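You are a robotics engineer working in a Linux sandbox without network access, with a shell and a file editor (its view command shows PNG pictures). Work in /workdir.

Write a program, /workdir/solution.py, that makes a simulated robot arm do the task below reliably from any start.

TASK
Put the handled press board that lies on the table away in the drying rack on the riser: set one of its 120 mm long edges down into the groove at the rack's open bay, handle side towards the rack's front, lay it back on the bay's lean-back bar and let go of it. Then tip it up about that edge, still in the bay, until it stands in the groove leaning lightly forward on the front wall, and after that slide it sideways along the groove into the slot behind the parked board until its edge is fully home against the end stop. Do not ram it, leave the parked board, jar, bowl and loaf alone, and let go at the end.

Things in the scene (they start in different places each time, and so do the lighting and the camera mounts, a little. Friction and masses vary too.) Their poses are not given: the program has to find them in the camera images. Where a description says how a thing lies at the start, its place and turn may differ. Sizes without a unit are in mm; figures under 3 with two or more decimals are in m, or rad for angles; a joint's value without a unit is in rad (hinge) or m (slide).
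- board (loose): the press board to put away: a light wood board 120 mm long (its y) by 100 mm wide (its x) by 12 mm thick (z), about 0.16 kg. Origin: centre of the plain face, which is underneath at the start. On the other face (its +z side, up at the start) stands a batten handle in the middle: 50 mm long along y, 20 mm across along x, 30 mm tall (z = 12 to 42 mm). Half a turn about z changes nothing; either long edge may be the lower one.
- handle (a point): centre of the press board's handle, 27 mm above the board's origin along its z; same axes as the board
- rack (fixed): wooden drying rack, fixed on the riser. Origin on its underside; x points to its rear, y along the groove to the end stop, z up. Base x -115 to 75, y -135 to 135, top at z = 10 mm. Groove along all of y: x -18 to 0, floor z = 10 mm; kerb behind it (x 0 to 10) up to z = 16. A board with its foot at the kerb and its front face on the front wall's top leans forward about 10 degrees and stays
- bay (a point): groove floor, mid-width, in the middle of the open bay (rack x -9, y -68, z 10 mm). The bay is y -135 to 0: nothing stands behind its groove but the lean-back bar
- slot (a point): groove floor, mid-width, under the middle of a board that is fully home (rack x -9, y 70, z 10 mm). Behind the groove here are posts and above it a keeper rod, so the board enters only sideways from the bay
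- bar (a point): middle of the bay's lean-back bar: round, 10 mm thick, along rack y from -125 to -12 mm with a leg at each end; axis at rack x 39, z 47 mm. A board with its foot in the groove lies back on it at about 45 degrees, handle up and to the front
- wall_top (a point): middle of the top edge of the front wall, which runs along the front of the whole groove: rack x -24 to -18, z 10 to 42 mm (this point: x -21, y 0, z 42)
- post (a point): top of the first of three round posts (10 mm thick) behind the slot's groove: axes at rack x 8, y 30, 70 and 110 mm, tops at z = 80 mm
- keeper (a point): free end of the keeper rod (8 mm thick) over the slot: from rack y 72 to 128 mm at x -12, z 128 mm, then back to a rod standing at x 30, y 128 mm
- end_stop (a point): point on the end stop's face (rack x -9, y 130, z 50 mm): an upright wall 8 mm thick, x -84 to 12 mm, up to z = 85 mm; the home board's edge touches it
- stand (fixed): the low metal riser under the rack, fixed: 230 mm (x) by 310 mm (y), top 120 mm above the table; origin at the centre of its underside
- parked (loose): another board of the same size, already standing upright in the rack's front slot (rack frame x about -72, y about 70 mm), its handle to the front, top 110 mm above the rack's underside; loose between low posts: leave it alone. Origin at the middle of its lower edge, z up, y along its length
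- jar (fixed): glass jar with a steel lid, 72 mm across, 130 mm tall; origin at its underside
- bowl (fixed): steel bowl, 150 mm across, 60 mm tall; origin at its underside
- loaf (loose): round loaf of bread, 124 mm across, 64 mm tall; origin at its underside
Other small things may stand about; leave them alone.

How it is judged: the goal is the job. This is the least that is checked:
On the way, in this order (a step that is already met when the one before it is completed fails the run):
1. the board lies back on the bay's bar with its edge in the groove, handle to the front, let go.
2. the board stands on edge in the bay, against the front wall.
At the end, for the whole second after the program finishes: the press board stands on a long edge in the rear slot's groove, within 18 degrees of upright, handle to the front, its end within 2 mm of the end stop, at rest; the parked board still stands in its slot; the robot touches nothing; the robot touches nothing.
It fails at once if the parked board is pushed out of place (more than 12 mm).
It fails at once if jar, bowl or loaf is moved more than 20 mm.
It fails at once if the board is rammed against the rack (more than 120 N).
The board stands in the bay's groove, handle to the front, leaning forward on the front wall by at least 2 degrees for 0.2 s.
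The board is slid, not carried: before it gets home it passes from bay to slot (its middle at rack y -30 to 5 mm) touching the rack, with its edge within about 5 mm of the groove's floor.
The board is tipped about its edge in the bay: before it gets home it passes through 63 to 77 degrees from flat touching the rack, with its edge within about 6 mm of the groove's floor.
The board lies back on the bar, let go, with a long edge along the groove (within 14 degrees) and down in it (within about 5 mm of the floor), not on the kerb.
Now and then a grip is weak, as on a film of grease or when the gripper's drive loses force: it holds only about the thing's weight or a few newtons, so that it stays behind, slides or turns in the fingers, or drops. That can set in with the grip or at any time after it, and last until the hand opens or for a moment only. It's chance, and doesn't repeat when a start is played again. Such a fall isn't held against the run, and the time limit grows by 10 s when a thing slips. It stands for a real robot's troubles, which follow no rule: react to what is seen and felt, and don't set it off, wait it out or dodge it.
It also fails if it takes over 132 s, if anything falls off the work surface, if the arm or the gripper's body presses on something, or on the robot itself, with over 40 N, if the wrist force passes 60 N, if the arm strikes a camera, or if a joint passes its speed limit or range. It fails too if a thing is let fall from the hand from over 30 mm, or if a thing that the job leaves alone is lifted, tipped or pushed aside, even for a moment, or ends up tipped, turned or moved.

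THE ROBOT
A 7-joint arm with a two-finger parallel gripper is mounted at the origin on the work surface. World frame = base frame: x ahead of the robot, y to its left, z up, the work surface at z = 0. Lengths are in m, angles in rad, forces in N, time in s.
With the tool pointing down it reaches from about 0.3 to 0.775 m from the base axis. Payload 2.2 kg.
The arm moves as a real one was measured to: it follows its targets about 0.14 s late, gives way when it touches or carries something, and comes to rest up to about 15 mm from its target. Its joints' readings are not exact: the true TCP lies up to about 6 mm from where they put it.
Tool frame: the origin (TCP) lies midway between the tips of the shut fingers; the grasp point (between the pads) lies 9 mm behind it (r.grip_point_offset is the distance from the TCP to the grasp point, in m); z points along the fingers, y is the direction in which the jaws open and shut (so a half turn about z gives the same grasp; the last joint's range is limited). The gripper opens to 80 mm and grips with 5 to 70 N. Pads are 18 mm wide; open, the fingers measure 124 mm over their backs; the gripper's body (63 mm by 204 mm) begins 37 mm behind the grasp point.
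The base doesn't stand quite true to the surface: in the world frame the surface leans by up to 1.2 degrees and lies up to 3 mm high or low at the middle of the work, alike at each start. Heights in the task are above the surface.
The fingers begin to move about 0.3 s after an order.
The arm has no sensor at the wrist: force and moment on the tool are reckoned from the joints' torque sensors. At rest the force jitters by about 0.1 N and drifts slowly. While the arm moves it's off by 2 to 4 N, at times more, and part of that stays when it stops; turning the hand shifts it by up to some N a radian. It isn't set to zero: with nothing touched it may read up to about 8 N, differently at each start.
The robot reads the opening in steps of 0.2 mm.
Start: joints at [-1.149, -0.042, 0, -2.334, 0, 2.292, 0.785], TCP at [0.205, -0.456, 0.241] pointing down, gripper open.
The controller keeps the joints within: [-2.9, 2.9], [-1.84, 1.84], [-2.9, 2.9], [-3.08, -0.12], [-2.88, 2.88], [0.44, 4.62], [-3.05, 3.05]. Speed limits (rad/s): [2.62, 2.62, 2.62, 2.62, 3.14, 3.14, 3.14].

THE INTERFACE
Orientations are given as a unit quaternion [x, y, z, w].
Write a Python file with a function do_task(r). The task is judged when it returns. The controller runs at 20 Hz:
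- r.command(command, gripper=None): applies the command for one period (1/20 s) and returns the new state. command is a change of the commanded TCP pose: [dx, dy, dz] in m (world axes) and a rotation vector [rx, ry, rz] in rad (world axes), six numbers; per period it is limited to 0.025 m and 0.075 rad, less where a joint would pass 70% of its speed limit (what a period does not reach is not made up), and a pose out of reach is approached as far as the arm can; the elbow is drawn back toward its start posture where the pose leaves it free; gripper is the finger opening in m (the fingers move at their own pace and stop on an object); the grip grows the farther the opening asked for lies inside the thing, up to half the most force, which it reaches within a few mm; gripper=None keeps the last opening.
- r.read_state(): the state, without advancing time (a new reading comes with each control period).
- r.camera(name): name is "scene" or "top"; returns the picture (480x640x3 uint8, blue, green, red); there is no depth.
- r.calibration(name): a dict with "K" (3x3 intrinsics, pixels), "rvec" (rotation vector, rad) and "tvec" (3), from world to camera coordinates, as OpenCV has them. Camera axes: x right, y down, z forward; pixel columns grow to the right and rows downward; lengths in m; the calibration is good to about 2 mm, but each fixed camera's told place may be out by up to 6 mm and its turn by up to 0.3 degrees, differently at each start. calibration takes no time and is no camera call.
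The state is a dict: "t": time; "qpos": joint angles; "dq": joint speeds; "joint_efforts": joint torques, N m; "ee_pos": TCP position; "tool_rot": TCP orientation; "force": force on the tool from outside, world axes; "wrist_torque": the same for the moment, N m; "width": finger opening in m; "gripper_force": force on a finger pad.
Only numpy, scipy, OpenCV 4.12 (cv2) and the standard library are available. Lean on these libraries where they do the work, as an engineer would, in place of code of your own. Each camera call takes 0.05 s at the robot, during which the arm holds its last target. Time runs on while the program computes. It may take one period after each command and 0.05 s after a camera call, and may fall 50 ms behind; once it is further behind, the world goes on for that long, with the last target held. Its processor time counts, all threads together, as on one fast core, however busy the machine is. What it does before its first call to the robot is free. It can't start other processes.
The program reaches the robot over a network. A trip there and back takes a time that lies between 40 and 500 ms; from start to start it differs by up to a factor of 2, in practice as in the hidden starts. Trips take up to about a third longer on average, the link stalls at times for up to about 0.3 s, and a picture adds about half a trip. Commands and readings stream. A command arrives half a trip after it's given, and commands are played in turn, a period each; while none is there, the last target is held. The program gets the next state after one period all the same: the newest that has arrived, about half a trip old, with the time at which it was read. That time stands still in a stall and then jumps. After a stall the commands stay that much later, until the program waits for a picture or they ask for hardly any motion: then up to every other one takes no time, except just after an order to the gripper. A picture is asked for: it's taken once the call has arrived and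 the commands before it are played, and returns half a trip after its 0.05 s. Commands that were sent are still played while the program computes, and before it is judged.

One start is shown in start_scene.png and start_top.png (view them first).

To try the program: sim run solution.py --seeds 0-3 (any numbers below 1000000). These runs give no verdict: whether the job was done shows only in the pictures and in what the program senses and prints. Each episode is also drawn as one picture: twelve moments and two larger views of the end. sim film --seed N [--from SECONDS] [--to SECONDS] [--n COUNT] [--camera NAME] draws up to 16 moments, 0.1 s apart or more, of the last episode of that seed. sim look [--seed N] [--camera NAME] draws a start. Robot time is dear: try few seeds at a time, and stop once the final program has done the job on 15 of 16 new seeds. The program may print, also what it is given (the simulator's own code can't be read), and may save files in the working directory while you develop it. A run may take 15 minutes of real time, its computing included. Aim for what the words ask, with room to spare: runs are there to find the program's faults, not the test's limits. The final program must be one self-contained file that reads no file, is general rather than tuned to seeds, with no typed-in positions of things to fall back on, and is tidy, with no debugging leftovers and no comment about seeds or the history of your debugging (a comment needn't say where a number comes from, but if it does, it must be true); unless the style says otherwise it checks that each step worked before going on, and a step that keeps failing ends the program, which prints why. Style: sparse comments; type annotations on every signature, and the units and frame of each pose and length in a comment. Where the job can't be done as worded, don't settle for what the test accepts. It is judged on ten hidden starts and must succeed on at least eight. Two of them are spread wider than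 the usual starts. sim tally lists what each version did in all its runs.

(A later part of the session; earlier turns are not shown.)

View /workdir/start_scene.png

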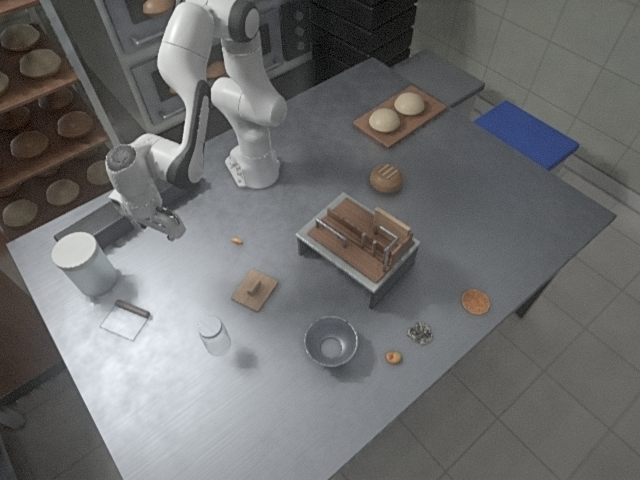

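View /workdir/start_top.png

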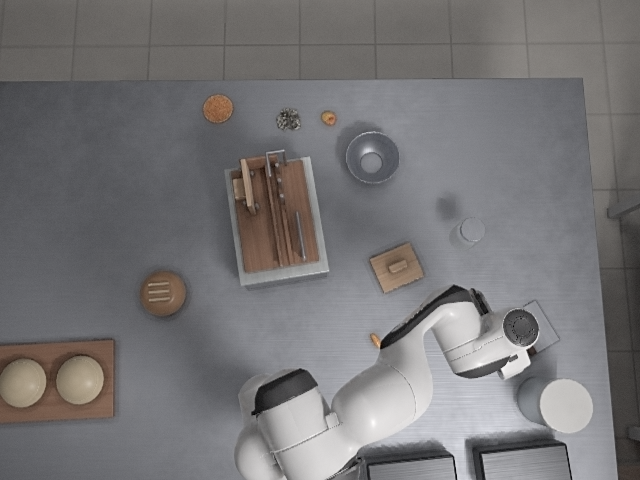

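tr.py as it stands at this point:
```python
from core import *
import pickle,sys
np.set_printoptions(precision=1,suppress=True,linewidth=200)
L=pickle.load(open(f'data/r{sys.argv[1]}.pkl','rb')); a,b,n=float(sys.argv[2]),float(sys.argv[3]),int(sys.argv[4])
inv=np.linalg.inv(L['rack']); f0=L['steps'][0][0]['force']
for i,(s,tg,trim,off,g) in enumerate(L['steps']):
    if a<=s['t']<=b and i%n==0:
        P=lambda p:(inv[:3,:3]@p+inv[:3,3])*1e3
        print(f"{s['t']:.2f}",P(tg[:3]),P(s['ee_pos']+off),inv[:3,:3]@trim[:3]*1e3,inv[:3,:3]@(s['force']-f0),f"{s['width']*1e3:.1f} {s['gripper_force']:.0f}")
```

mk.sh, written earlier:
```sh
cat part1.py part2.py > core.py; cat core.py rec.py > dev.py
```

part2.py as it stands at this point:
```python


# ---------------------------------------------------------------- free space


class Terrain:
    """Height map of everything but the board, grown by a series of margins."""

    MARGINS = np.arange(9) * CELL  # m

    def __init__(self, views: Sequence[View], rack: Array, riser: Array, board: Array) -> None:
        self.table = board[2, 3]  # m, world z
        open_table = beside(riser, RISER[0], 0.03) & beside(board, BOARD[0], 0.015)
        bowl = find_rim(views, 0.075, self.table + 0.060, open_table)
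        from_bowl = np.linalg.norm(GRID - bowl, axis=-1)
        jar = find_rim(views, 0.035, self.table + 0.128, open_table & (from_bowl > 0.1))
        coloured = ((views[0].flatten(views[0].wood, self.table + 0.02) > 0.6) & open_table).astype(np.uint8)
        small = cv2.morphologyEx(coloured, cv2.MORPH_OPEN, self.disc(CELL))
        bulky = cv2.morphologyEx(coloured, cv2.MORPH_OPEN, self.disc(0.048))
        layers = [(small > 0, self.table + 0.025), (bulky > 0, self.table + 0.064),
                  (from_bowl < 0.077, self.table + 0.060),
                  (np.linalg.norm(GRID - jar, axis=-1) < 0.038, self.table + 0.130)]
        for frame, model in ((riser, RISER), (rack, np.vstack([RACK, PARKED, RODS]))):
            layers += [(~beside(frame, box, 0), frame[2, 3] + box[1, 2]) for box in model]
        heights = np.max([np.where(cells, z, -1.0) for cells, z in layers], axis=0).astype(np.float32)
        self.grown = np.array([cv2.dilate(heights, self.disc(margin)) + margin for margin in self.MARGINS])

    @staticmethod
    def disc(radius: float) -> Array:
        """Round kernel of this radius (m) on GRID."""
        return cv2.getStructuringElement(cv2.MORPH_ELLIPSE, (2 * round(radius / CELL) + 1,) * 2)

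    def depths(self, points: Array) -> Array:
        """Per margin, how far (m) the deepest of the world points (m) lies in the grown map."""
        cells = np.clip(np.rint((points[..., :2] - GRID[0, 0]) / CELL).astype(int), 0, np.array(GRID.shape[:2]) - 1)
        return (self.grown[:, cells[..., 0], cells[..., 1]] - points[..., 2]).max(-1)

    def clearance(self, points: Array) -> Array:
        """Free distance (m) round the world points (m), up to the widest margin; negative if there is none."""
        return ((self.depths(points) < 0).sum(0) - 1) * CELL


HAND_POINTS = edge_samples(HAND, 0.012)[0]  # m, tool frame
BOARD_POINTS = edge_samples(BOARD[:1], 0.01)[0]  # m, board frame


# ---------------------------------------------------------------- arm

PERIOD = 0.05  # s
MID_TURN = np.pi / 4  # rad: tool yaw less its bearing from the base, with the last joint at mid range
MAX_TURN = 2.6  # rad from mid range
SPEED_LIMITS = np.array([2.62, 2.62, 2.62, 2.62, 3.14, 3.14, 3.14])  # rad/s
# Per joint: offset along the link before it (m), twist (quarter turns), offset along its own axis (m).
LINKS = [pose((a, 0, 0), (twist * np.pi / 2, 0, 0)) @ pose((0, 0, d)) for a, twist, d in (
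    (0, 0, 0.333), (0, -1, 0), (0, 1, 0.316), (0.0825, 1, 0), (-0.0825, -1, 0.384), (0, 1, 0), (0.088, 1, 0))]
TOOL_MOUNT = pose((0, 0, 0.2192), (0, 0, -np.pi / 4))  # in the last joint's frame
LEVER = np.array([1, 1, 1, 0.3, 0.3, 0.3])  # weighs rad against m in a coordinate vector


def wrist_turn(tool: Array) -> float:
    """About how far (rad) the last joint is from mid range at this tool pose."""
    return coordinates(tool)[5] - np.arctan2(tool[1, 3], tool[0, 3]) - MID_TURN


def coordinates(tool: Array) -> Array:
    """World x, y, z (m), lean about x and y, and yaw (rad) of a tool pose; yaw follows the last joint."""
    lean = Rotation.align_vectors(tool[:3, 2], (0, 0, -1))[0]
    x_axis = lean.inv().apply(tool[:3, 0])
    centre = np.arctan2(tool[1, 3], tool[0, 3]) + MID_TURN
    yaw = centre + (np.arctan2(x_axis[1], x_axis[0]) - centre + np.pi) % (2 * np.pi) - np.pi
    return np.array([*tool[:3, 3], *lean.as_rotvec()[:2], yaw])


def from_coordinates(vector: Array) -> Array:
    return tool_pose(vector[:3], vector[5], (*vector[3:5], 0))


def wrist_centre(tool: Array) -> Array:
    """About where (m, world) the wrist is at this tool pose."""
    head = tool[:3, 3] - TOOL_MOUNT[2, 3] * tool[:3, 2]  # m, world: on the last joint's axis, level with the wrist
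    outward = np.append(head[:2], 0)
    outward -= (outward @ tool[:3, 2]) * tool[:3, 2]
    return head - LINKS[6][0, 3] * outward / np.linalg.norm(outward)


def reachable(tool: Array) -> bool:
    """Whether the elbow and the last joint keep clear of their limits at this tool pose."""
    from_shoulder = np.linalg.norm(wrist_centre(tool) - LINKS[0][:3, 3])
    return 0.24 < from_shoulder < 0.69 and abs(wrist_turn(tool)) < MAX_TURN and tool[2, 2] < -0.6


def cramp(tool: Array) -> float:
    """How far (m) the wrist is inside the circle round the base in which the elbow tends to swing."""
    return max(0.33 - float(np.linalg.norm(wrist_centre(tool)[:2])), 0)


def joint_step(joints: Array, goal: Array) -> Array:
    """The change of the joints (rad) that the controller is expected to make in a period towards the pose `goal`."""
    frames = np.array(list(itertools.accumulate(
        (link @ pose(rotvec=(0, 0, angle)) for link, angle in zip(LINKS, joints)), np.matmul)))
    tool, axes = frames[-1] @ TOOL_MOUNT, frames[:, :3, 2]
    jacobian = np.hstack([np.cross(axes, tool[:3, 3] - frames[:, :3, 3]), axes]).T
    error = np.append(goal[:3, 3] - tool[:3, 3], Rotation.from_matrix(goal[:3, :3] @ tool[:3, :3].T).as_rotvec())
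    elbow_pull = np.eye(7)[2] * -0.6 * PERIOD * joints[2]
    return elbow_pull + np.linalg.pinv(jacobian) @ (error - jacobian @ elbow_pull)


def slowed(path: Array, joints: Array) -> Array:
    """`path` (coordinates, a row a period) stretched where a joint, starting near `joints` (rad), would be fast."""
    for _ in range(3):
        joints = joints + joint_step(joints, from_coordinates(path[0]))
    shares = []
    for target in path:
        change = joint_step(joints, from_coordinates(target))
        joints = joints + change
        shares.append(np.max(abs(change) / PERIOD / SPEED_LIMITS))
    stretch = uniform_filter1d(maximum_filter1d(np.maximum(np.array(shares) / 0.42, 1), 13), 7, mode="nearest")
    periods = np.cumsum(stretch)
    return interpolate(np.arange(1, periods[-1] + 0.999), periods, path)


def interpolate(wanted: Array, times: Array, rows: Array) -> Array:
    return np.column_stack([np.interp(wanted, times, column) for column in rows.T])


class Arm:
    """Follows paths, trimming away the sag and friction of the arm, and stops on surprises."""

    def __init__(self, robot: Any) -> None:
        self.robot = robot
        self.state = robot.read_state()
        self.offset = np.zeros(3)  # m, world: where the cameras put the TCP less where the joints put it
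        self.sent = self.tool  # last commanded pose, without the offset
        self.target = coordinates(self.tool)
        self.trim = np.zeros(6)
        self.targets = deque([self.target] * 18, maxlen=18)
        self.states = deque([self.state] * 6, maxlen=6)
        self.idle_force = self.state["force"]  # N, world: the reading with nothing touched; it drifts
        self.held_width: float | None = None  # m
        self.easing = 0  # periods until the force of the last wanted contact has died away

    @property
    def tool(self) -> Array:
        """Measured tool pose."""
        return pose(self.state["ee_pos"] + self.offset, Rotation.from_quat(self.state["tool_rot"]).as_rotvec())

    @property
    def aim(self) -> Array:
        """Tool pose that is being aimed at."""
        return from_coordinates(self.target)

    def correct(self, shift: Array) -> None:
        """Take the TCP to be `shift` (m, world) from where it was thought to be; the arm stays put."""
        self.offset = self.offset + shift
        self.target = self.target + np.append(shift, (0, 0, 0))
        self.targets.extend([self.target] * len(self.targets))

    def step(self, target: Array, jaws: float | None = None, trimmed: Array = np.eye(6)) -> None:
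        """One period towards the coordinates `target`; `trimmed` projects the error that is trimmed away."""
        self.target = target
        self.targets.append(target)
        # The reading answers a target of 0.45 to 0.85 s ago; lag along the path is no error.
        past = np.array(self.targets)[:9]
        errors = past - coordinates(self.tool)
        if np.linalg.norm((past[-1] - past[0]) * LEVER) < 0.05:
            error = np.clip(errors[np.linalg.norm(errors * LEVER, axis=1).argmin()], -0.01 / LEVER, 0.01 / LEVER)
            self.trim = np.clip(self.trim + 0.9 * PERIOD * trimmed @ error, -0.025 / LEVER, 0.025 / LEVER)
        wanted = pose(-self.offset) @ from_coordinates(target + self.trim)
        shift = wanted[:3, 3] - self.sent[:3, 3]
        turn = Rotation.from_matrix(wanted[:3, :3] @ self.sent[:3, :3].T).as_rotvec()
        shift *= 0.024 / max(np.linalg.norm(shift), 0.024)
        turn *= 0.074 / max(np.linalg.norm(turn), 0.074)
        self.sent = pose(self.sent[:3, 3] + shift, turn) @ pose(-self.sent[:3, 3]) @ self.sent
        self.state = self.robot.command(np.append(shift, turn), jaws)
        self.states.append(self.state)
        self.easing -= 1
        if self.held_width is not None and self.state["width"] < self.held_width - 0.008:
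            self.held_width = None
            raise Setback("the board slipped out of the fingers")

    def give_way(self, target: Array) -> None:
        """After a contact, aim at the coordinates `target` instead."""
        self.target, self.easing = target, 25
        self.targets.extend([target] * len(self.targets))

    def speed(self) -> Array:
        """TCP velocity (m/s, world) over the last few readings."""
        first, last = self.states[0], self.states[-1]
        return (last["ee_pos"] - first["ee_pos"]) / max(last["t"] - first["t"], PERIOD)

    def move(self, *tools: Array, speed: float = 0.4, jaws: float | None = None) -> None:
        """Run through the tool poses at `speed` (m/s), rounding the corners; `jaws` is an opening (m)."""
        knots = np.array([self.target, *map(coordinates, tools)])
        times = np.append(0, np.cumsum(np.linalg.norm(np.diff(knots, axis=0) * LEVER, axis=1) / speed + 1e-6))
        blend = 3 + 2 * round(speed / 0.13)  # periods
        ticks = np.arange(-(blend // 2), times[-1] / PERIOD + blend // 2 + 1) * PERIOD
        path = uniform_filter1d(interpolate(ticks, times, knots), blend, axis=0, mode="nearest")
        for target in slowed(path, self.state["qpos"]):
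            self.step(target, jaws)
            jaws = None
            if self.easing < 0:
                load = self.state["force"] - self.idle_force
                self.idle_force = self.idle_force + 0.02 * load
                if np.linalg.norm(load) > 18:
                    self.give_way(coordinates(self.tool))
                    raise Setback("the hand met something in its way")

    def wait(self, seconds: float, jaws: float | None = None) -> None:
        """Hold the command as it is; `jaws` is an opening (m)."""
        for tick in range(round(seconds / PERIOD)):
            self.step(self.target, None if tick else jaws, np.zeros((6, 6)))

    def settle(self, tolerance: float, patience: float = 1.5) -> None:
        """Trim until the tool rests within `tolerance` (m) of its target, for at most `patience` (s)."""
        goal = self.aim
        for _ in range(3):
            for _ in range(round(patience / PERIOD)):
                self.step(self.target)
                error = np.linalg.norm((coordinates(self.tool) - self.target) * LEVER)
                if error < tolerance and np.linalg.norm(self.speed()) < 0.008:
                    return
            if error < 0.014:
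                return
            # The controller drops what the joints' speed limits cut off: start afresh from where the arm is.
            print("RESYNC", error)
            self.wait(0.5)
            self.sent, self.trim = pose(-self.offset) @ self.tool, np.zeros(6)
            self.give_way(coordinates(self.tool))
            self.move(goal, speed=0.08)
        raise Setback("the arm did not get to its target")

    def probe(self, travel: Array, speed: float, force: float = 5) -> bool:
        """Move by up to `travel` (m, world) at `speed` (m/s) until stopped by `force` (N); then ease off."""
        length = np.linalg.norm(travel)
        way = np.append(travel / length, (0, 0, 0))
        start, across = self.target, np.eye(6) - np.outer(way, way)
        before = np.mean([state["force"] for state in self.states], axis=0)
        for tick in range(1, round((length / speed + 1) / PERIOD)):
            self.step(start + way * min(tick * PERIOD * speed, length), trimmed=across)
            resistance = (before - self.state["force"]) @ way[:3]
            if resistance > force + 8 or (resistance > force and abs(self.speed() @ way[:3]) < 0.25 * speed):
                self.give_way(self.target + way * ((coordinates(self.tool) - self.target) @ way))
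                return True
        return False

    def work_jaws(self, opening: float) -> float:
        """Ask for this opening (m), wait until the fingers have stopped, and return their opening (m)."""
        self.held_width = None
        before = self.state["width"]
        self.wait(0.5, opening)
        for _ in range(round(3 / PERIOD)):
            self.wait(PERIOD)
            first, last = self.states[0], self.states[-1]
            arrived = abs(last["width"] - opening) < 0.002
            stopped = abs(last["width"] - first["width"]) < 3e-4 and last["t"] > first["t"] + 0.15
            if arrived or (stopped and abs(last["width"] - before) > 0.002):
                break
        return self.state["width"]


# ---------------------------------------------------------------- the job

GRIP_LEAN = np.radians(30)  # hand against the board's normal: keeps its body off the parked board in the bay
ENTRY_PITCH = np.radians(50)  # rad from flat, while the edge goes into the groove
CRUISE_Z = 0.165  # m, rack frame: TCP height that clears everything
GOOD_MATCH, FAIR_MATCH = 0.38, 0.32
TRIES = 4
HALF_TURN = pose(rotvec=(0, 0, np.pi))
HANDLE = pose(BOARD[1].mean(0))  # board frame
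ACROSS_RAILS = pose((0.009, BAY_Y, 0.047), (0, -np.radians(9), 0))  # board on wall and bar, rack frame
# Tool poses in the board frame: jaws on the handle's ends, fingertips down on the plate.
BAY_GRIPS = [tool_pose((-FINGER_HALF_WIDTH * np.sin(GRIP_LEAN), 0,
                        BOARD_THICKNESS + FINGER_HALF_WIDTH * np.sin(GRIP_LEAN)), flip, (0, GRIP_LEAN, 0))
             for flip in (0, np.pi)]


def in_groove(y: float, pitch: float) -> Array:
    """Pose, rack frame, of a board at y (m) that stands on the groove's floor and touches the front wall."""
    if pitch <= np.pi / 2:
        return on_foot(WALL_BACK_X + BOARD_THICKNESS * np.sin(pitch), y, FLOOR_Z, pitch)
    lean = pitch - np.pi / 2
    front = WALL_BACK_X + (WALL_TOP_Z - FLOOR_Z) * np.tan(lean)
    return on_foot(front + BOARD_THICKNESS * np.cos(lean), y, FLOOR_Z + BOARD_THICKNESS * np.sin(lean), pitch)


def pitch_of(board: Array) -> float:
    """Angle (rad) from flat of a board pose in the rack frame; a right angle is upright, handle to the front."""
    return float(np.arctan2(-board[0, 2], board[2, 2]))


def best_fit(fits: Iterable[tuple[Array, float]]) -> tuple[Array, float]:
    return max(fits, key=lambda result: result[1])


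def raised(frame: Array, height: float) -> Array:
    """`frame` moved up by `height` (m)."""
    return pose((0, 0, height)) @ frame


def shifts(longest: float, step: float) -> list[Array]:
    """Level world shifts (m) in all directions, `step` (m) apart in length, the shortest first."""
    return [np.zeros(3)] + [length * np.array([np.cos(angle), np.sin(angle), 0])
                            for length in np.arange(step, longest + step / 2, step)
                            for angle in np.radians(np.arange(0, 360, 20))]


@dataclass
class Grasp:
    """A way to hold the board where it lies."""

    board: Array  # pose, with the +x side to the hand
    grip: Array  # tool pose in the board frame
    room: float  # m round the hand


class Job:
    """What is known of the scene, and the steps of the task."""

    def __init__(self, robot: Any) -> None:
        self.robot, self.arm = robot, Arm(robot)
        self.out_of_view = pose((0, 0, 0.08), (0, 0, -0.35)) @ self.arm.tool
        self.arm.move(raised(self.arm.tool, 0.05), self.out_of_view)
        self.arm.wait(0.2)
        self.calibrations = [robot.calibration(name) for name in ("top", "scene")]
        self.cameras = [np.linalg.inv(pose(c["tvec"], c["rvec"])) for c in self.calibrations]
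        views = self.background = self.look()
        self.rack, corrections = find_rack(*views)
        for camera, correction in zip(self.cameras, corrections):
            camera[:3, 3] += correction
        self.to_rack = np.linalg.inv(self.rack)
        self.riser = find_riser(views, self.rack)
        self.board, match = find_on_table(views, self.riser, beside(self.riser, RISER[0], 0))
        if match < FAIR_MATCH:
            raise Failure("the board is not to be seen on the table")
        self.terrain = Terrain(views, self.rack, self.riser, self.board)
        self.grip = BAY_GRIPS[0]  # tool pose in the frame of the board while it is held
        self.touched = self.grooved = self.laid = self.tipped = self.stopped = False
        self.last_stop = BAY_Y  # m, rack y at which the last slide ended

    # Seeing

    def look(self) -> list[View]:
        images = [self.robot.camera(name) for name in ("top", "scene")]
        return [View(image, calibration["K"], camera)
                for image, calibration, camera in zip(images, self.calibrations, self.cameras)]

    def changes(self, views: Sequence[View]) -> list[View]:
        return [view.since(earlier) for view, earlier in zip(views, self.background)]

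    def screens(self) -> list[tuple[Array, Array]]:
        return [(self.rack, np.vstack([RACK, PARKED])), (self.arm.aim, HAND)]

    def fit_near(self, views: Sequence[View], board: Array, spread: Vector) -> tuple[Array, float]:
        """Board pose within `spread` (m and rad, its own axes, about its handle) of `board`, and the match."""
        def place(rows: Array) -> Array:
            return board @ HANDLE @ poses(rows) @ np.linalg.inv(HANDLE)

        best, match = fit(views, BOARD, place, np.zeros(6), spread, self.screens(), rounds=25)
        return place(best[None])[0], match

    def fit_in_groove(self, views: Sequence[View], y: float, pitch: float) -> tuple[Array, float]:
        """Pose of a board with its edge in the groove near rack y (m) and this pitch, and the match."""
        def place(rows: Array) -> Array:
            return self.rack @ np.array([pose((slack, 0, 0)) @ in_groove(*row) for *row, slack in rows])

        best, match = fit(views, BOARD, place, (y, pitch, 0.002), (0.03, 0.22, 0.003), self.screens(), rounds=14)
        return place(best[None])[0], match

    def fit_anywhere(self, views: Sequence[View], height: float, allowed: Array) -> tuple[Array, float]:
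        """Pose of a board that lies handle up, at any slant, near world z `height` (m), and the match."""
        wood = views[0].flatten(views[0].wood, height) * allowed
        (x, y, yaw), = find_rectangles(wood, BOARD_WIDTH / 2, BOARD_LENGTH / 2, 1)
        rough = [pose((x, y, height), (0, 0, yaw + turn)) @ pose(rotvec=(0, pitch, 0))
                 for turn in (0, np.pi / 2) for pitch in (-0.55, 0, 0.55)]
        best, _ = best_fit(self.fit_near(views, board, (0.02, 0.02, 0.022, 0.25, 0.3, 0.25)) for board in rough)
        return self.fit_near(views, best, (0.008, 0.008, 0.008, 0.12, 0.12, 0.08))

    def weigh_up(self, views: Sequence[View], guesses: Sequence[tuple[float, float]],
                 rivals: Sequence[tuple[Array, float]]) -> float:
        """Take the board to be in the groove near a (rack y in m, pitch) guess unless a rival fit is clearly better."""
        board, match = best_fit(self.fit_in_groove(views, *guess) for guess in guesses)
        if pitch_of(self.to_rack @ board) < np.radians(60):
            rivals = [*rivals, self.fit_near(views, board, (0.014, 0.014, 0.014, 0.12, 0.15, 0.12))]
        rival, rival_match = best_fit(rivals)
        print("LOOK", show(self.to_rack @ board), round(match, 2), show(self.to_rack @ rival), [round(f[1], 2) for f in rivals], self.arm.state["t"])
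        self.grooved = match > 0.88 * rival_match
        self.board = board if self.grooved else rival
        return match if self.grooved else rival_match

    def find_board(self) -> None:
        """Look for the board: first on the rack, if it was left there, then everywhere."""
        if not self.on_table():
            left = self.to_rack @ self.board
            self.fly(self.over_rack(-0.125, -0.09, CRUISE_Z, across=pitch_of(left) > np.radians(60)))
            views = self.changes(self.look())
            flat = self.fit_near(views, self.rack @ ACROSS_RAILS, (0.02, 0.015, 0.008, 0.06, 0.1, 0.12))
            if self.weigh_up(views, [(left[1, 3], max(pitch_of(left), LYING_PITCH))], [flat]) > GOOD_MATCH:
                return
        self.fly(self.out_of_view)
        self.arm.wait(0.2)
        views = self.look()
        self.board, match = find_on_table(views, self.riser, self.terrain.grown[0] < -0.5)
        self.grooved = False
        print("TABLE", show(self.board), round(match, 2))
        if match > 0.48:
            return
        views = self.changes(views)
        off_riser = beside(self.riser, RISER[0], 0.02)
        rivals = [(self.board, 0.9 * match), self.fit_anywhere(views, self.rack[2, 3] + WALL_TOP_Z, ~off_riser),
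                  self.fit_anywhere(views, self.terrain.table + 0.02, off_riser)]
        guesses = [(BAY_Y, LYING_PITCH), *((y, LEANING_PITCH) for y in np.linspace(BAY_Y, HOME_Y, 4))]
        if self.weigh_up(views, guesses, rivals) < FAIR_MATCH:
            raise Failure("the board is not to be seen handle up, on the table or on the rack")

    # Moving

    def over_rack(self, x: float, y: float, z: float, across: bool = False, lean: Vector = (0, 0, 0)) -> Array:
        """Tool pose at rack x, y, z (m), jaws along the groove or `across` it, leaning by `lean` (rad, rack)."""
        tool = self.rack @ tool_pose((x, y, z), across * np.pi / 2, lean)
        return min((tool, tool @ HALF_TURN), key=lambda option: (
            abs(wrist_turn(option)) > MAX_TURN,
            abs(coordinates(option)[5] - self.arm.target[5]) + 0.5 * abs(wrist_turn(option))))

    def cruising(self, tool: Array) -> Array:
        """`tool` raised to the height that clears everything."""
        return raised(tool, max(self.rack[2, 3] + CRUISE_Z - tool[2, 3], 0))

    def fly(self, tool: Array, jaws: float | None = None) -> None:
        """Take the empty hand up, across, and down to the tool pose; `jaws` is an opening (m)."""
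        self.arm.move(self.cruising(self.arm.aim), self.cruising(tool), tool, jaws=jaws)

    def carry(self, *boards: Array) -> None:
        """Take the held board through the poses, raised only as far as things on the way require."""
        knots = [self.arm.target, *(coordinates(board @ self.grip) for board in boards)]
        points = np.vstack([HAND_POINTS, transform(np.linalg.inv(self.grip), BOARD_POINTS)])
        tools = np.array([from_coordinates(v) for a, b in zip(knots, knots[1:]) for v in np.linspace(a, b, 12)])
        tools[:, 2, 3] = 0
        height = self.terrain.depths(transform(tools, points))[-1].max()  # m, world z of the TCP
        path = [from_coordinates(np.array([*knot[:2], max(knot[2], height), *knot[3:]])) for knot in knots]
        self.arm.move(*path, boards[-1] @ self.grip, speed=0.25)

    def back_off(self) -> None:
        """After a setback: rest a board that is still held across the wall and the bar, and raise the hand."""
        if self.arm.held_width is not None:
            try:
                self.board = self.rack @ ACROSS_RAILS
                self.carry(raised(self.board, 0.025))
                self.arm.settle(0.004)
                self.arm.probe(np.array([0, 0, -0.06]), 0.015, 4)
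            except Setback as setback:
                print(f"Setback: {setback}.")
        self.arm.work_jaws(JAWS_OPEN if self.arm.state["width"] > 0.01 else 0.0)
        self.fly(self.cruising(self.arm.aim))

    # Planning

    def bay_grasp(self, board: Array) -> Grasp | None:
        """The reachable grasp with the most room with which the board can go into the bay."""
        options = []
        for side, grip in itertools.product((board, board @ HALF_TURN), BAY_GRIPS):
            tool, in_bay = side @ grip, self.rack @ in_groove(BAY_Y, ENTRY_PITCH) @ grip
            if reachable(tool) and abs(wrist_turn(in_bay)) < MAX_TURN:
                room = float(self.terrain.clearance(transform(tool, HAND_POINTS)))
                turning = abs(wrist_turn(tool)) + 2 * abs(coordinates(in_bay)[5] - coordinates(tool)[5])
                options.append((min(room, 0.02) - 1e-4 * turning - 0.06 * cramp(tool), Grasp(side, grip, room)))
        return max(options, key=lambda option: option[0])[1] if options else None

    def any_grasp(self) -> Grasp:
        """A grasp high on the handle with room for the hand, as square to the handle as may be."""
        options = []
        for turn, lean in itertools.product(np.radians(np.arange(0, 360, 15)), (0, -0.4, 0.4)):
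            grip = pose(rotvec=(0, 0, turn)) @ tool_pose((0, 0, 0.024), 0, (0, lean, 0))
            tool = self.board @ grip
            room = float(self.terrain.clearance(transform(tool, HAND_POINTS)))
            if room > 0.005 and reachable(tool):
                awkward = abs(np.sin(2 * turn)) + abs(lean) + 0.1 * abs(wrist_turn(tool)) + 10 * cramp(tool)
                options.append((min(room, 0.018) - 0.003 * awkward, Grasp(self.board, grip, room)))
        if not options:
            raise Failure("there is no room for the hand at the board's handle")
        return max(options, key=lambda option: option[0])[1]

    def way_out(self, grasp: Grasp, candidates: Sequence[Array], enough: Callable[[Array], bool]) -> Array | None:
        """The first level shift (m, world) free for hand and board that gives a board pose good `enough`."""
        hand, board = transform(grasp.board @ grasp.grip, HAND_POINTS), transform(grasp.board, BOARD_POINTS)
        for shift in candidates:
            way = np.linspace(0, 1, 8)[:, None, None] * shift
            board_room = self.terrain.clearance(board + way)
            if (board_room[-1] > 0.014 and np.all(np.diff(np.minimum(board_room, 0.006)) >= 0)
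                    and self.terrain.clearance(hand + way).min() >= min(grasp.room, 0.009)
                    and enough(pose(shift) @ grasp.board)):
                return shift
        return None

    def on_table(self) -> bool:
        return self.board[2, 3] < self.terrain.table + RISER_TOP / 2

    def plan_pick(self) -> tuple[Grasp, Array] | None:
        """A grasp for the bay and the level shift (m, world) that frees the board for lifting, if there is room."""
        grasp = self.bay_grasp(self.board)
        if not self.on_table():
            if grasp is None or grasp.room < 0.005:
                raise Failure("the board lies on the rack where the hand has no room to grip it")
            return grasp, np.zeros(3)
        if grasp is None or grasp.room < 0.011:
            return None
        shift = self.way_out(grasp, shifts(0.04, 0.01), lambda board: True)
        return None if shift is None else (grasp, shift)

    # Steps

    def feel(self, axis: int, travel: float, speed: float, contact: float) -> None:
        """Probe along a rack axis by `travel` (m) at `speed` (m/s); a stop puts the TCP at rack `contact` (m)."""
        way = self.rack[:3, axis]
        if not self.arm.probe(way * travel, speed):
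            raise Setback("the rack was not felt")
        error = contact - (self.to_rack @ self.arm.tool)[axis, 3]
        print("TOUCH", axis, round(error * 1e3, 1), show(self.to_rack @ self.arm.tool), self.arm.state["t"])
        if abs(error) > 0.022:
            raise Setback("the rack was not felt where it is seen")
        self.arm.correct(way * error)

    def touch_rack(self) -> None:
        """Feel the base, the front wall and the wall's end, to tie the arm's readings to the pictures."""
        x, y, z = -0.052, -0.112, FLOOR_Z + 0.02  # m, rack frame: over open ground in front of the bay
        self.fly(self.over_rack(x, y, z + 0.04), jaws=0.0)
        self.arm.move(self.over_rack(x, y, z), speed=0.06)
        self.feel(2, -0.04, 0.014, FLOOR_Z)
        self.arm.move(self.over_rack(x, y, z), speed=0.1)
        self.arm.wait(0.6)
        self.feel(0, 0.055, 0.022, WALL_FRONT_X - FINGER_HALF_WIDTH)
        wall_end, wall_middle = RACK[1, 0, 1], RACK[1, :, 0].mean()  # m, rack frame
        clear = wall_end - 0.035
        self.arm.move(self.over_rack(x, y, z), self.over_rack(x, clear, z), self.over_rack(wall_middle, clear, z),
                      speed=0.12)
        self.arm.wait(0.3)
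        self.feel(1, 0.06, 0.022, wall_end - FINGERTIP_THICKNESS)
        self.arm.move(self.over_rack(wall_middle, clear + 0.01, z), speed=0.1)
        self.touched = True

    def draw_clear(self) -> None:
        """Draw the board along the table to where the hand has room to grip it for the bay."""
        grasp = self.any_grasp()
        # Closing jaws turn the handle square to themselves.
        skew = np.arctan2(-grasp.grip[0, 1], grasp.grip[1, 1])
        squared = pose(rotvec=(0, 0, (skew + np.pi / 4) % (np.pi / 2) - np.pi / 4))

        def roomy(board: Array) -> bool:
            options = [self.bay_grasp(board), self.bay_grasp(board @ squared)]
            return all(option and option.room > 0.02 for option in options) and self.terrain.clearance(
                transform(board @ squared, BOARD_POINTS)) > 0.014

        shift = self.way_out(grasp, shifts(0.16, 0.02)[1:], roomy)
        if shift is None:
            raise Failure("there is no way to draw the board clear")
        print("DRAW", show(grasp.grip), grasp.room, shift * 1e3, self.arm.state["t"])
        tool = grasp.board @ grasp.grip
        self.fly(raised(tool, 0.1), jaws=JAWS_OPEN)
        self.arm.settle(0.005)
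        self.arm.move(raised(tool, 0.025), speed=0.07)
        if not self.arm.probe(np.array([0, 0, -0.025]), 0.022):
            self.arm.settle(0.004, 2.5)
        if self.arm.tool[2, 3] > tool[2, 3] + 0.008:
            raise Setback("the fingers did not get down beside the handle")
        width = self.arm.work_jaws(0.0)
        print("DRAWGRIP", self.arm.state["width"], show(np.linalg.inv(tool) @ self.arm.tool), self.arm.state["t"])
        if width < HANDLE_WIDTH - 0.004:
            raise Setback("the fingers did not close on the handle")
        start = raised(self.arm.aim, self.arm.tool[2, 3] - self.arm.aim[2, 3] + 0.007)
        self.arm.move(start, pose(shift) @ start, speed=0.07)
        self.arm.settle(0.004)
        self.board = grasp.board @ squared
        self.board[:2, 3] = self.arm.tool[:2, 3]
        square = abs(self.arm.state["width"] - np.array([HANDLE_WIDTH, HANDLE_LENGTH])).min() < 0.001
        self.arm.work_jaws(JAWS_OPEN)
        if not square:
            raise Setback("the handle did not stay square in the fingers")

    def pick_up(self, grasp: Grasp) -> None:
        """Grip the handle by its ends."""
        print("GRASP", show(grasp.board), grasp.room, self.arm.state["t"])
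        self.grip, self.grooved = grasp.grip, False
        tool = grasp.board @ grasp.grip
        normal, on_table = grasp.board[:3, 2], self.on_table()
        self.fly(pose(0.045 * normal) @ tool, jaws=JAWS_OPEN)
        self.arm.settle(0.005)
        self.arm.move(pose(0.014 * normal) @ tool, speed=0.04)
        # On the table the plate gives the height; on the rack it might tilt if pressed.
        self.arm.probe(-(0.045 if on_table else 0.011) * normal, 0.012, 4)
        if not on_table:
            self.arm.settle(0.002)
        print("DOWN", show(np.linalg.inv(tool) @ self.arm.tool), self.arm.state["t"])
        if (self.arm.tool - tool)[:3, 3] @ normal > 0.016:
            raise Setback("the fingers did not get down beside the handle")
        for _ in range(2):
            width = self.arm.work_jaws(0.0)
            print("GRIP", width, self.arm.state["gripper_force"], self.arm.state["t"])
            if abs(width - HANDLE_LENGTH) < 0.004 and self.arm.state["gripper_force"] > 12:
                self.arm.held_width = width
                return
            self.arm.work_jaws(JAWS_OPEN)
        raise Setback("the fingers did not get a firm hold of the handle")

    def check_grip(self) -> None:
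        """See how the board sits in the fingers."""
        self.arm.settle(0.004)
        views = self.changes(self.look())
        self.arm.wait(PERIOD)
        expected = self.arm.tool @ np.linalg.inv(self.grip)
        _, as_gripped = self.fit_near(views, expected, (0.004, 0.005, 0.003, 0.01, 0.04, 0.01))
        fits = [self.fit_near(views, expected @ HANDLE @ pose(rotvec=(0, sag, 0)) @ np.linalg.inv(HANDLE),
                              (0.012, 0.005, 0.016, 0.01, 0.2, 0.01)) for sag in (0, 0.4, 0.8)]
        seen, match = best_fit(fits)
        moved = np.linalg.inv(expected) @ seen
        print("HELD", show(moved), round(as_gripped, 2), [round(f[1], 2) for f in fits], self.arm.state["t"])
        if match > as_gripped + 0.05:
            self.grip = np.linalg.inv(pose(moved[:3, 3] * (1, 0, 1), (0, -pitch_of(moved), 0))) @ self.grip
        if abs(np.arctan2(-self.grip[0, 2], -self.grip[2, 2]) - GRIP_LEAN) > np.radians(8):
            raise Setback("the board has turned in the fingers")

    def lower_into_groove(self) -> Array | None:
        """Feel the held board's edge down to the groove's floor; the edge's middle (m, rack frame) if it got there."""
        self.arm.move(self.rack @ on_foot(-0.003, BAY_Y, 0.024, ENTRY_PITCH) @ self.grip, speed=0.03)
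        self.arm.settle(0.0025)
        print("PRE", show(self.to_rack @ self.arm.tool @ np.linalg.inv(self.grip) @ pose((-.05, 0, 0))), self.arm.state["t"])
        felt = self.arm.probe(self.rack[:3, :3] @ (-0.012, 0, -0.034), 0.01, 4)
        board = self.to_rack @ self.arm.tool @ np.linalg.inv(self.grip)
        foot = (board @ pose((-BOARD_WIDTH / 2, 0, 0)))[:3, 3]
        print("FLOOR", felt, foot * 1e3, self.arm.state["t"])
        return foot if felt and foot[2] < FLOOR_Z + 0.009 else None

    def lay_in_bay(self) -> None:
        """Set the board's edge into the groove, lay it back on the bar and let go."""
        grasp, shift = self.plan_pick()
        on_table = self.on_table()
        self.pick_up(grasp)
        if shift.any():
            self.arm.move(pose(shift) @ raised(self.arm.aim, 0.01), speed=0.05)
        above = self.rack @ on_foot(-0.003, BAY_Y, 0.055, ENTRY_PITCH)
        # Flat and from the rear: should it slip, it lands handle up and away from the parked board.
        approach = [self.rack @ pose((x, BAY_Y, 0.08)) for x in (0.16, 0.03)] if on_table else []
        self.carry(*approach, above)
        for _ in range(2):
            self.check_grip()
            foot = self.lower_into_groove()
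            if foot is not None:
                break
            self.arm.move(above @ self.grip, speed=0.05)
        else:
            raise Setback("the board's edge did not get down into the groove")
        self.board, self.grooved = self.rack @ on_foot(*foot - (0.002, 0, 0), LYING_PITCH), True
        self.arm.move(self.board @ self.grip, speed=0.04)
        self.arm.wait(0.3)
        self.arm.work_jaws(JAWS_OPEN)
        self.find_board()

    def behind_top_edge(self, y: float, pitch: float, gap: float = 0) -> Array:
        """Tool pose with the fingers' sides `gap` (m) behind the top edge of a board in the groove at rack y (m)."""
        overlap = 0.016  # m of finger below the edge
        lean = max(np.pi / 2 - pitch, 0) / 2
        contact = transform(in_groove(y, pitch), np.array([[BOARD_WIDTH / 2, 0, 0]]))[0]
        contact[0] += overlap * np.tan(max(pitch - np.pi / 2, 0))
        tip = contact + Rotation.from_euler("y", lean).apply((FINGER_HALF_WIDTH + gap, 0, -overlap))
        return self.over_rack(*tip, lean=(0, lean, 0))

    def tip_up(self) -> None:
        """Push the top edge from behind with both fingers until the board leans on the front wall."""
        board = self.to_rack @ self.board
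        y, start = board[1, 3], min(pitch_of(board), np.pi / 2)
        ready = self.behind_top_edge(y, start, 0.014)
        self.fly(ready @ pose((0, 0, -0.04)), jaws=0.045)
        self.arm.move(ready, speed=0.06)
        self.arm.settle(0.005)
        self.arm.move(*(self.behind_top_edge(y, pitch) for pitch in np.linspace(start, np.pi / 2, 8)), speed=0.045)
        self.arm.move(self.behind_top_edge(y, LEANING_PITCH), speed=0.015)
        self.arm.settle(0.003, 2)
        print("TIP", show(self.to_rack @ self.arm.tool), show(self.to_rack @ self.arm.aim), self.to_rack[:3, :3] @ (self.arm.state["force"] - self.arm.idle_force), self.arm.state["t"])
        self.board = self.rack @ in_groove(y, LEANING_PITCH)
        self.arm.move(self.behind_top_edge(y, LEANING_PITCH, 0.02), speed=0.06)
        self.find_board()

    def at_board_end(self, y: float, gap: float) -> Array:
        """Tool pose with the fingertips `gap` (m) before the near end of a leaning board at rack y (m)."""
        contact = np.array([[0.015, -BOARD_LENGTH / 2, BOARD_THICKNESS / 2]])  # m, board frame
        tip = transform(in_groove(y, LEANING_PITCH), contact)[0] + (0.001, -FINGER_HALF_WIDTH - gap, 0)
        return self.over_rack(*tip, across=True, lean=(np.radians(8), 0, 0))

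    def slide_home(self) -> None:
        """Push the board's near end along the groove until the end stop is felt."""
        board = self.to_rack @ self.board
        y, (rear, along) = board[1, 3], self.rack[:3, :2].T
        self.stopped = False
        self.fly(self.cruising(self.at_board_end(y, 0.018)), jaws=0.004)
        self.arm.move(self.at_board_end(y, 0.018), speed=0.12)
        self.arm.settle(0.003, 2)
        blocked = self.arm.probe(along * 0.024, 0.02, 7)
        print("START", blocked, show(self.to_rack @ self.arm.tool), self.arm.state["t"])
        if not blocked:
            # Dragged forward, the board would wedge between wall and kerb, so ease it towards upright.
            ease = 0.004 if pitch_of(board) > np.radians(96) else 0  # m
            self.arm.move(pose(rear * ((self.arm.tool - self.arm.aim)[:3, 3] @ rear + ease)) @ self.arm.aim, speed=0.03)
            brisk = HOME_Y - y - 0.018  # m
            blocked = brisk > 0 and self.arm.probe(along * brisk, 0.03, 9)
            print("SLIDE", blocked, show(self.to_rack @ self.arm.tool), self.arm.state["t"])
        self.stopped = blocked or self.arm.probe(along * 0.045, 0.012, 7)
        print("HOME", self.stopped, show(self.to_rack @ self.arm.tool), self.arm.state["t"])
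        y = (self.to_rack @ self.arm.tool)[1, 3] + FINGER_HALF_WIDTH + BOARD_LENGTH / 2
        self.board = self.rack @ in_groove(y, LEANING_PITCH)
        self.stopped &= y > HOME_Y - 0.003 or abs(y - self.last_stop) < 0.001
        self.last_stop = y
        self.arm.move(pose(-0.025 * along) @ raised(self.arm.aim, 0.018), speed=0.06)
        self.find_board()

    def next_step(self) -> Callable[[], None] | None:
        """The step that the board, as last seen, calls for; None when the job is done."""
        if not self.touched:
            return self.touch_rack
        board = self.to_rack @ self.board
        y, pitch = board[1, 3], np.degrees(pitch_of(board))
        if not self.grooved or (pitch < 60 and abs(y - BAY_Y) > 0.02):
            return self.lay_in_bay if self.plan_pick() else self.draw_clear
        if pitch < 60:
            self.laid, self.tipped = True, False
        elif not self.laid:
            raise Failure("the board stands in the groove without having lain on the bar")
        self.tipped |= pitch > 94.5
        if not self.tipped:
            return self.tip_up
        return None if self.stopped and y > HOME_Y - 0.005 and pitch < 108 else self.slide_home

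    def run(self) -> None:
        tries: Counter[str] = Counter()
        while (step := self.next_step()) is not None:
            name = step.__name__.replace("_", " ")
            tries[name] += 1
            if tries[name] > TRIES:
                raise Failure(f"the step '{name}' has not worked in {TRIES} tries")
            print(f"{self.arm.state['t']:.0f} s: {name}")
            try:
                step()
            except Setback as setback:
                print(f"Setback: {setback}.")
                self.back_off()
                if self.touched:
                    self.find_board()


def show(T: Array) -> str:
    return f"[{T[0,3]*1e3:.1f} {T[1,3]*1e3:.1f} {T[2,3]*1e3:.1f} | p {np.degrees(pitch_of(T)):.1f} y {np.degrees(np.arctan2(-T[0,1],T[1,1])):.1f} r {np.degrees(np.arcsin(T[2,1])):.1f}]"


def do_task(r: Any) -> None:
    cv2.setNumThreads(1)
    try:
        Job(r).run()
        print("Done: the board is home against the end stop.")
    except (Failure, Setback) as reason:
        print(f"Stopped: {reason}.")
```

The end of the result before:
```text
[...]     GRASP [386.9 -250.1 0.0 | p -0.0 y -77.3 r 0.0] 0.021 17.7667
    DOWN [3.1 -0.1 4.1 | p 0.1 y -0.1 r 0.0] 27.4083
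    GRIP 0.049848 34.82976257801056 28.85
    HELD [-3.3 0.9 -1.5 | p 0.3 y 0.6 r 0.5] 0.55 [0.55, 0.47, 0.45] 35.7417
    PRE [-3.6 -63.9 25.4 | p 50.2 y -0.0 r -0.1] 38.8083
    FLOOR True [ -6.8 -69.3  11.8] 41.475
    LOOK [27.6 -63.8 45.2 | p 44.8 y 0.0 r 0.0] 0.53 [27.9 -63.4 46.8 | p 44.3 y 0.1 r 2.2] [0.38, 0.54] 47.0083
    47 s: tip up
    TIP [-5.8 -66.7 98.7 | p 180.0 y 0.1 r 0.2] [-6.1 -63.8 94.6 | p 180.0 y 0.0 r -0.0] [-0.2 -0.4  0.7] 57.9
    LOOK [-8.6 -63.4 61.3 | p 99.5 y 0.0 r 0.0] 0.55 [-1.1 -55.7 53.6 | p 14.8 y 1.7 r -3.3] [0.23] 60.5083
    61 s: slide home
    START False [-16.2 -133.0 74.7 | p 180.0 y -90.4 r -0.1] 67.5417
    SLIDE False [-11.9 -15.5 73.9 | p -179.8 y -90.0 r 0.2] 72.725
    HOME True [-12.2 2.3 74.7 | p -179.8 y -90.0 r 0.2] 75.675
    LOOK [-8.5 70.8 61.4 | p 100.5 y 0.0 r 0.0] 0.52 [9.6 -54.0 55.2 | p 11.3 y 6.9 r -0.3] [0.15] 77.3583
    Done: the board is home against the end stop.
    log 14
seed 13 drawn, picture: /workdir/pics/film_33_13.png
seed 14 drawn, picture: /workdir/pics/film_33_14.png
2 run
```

```bash
cd /workdir; sed -i 's/if error < 0.014:/if error < 0.018:/' part2.py; sh mk.sh
cat > inj.py <<'E'

_n={'c':0,'k':0}
_cg=Job.check_grip
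def cg(self):
    _n['c']+=1
    if _n['c']==1 and MODE=='A':
        self.arm.wait(0.5); w=0.0497
        while self.arm.state['gripper_force']>4 and w<0.051:
            w+=0.00004; self.arm.wait(0.35,w)
        print('WEAK',w,self.arm.state['gripper_force'],self.arm.state['width'])
        self.arm.wait(0.6,0.0)
    _cg(self)
Job.check_grip=cg
_st=Arm.step
def st(self,target,jaws=None,trimmed=np.eye(6)):
    if MODE=='B' and self.held_width is not None and _n['k']<AT+10:
        _n['k']+=1
        if _n['k']==AT: jaws=0.0515
        if _n['k']==AT+8: jaws=0.0
    _st(self,target,jaws,trimmed)
Arm.step=st
E
(cat core.py; echo "MODE='A'"; cat inj.py rec.py) > dev2.py; sim run dev2.py --seeds 15;(cat core.py; echo "MODE='B';AT=35"; cat inj.py rec.py) > dev2.py; sim run dev2.py --seeds 4
```

```text
seed 15: ran (110.56 s, 4.93 s of it while the program computed)
  peaks (forces smoothed over 0.04 s; joint_speed as a share of its limit): {'wrist_N': 20.79, 'joint_speed': 0.42}
  printed:
    1 s: touch rack
    TOUCH 2 -5.2 [-53.6 -109.6 15.2 | p -179.8 y 0.5 r 0.0] 10.275
    TOUCH 0 -3.1 [-29.9 -108.2 30.5 | p -179.5 y -0.6 r 0.1] 13.5583
    TOUCH 1 -4.3 [-15.5 -143.7 31.9 | p 179.7 y 0.1 r 0.6] 18.325
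    19 s: lay in bay
    GRASP [404.4 -206.7 0.0 | p -0.0 y -93.8 r 0.0] 0.024 18.725
    RESYNC 0.018854728645629443
    DOWN [-1.2 -3.0 3.6 | p -0.0 y -0.4 r 0.2] 29.4333
    GRIP 0.049848 34.99117076396942 31.1
    WEAK 0.05013999999999998 0.9580435417592525 0.050096
    Setback: the board slipped out of the fingers.
    TABLE [352.0 348.7 0.0 | p -0.0 y 134.1 r 0.0] 0.38
    LOOK [24.6 -70.6 45.6 | p 45.5 y 0.0 r 0.0] 0.33 [5.4 -71.2 48.0 | p 7.9 y -1.0 r 0.4] [0.34, 0.52, 0.11, 0.38] 45.0167
    45 s: lay in bay
    GRASP [445.0 81.2 168.0 | p -1.2 y -101.8 r 0.4] 0.018000000000000002 45.0167
    DOWN [2.3 1.0 -3.1 | p 0.1 y 0.1 r 0.1] 58.7167
    GRIP 0.049848 34.908732175827026 60.2167
    HELD [1.4 1.0 -0.0 | p -0.4 y 0.3 r 0.6] 0.56 [0.56, 0.46, 0.46] 65.0917
    PRE [-4.6 -64.4 26.6 | p 50.3 y -0.1 r -0.2] 68.1
    FLOOR True [ -7.6 -69.2  13.2] 70.75
    LOOK [30.2 -63.7 45.7 | p 45.5 y 0.0 r 0.0] 0.49 [29.7 -64.2 50.3 | p 44.7 y 1.7 r 0.3] [0.35, 0.52] 74.6583
    75 s: tip up
    TIP [-6.1 -65.9 96.3 | p -179.8 y 0.1 r -0.0] [-6.1 -63.7 94.6 | p 180.0 y 0.0 r -0.0] [ 0.7 -0.2  1.2] 86.1583
    LOOK [-7.3 -65.1 61.4 | p 100.7 y 0.0 r 0.0] 0.48 [12.3 -62.7 49.9 | p 14.6 y -2.4 r 3.8] [0.23] 88.7833
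    89 s: slide home
    START False [-16.0 -134.8 74.1 | p 179.8 y -90.5 r -0.3] 96.6667
    SLIDE False [-10.8 -18.0 75.2 | p -179.7 y -90.0 r 0.3] 101.85
    HOME True [-11.6 2.4 75.5 | p -179.6 y -89.9 r 0.4] 105.2417
    LOOK [-6.2 71.1 61.0 | p 95.8 y 0.0 r 0.0] 0.46 [-13.4 -77.6 43.3 | p 3.3 y 0.1 r 0.3] [0.15] 106.8833
    Done: the board is home against the end stop.
    log 15
seed 15 drawn, picture: /workdir/pics/film_34_15.png
1 run
seed 4: ran (40.6 s, 1.18 s of it while the program computed)
  peaks (forces smoothed over 0.04 s; joint_speed as a share of its limit): {'wrist_N': 17.05, 'joint_speed': 0.43}
  printed:
    1 s: touch rack
    TOUCH 2 -6.7 [-54.2 -109.7 16.7 | p -179.8 y 0.3 r 0.2] 10.35
    TOUCH 0 -1.1 [-31.9 -109.6 29.9 | p -179.9 y -0.6 r 0.0] 13.5167
    TOUCH 1 -8.1 [-17.2 -139.9 31.7 | p 179.4 y 0.0 r 0.3] 18.2417
    19 s: lay in bay
    GRASP [441.9 -140.1 0.0 | p -0.0 y -102.8 r 0.0] 0.024 18.6167
    DOWN [-2.4 0.3 3.3 | p -0.0 y 0.0 r 0.1] 27.0583
    GRIP 0.049848 34.783682162144075 28.6333
    Setback: the board slipped out of the fingers.
    TABLE [589.4 297.7 0.0 | p -0.0 y 80.0 r 0.0] 0.8
    37 s: draw clear
    Stopped: there is no room for the hand at the board's handle.
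    log 16
seed 4 drawn, picture: /workdir/pics/film_35_4.png
1 run
```

```bash
cd /workdir; sim film --seed 4 --from 30.2 --to 33.2 --n 12; python3 tr.py 15 19 28 6
```

View /workdir/pics/film_35_4.png

```text
picture: /workdir/pics/part_2_4.png
19.08 [ -18.2 -159.1  106.7] [ -15.4 -147.9   32.1] [  1.2 -12.3  -5.6] [  4.5 -16.5  11.9] 0.5 6
19.47 [  35.3 -141.6  163.2] [ -17.3 -163.1   22. ] [ -0.1 -12.4  -5.1] [ 2.  -2.1  2.1] 0.5 0
19.75 [ 132.7 -109.7  165. ] [ -17.9 -166.3   22.2] [ -0.2 -12.2  -4.7] [ 3.  -2.   0.5] 0.5 0
20.06 [229.3 -78.1 164. ] [ -16.9 -164.2   80.8] [ -0.2 -12.2  -4.7] [ 0.4 -2.4 -1.7] 23.6 0
20.32 [286.2 -59.5 115.6] [  18.9 -151.7  148.7] [ -0.2 -12.2  -4.7] [-0.7 -2.8  4.1] 50.3 0
20.68 [291.3 -57.9   4.9] [ 135.5 -123.8  157.4] [ -0.2 -12.2  -4.7] [ 3.5 -3.2  0.6] 79.4 0
20.98 [291.3 -57.9 -55.8] [ 225.3 -101.8  160.6] [ -0.2 -12.2  -4.7] [ 3.1 -4.6  0.2] 80.1 0
21.25 [291.3 -57.9 -58.5] [277.6 -81.7 124.3] [ -0.2 -12.2  -4.7] [ 4.3 -1.8  4. ] 80.1 0
21.56 [291.3 -57.9 -58.5] [283.6 -72.5  17.2] [  0.1 -11.7  -5.2] [ 2.8 -1.4  1.2] 80.1 0
21.88 [291.3 -57.9 -58.5] [285.3 -78.3 -63.9] [ 2.3 -8.5 -7.6] [ 1.8 -3.8  0.4] 80.1 0
22.17 [291.3 -57.9 -58.5] [288.3 -72.9 -69.3] [ 3.9 -5.5 -5.2] [ 4.1 -3.6  1.7] 80.1 0
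22.48 [291.3 -57.9 -58.5] [288.3 -70.6 -71.8] [ 4.8 -2.5 -2.5] [ 2.7 -3.3  2.3] 80.1 0
22.75 [291.3 -57.9 -58.5] [289.9 -68.2 -72.2] [ 5.1 -1.6 -1.6] [ 2.7 -4.7  1.3] 80.1 0
22.99 [291.3 -57.9 -58.5] [291.8 -65.6 -71.5] [ 5.1 -1.6 -1.6] [ 2.2 -3.5  1.4] 80.1 0
23.37 [291.5 -60.2 -62.4] [293.1 -61.2 -69.7] [-0.2 -0.6 -0.2] [ 2.4 -4.1 -0.1] 80.1 0
23.68 [291.3 -57.9 -58.5] [293.5 -59.5 -68.6] [-0.6 -1.9 -0.8] [ 3.1 -3.8 -0.7] 80.1 0
23.93 [291.3 -57.9 -58.5] [293.5 -59.2 -68.7] [-1.1 -3.  -0.5] [ 3.1 -3.5 -0.8] 80.1 0
24.23 [291.3 -57.9 -58.5] [293.7 -55.7 -63.5] [-1.7 -4.   0. ] [ 2.2 -4.4 -0.9] 80.1 0
24.55 [291.3 -57.9 -58.5] [292.9 -51.  -55.8] [-2.2 -5.3  0.1] [ 3.1 -4.5 -0.4] 80.1 0
24.78 [291.3 -57.9 -58.5] [293.1 -51.6 -55.8] [-2.6 -7.1 -0.6] [ 3. -4. -1.] 80.1 0
25.17 [291.3 -57.9 -60.5] [292.3 -52.  -55.5] [-3.  -8.7 -1.3] [ 2.5 -2.7 -0.8] 80.1 0
25.48 [291.3 -57.9 -72.5] [292.  -52.  -54.9] [ -3.2 -10.3  -2.2] [ 2.7 -2.2 -1.1] 80.1 0
25.73 [291.3 -57.9 -84.5] [292.1 -52.3 -54.8] [ -3.4 -11.9  -3.2] [ 2.4 -2.5 -1.3] 80.1 0
26.05 [291.3 -57.9 -90.7] [291.8 -53.8 -56.1] [ -3.6 -13.3  -3.9] [ 2.  -1.9 -0.2] 80.1 0
26.37 [291.3 -57.9 -94.3] [290.5 -58.  -61.5] [ -3.6 -13.9  -3.9] [ 2.  -2.   0.6] 80.1 0
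26.65 [291.3 -57.9 -97.9] [290.  -60.4 -72.4] [ -3.3 -13.5  -3.9] [ 3.2 -2.2  2.4] 80.1 0
26.88 [ 291.3  -57.9 -101.5] [289.3 -61.9 -80.7] [ -2.9 -12.6  -3.9] [ 2.3 -0.7  1.7] 80.1 0
27.23 [ 291.3  -57.9 -105.1] [289.5 -62.2 -84. ] [ -2.3 -11.4  -3.9] [ 2.7 -1.6  2.5] 80.1 0
27.48 [ 291.3  -57.9 -108.7] [289.6 -62.8 -86.7] [ -1.9 -10.2  -3.9] [ 2.2 -2.1  2.2] 80.1 0
27.86 [ 291.3  -57.9 -112.3] [289.3 -63.9 -91.2] [-1.3 -8.7 -3.9] [ 2.  -3.1  2.2] 80.1 0
```

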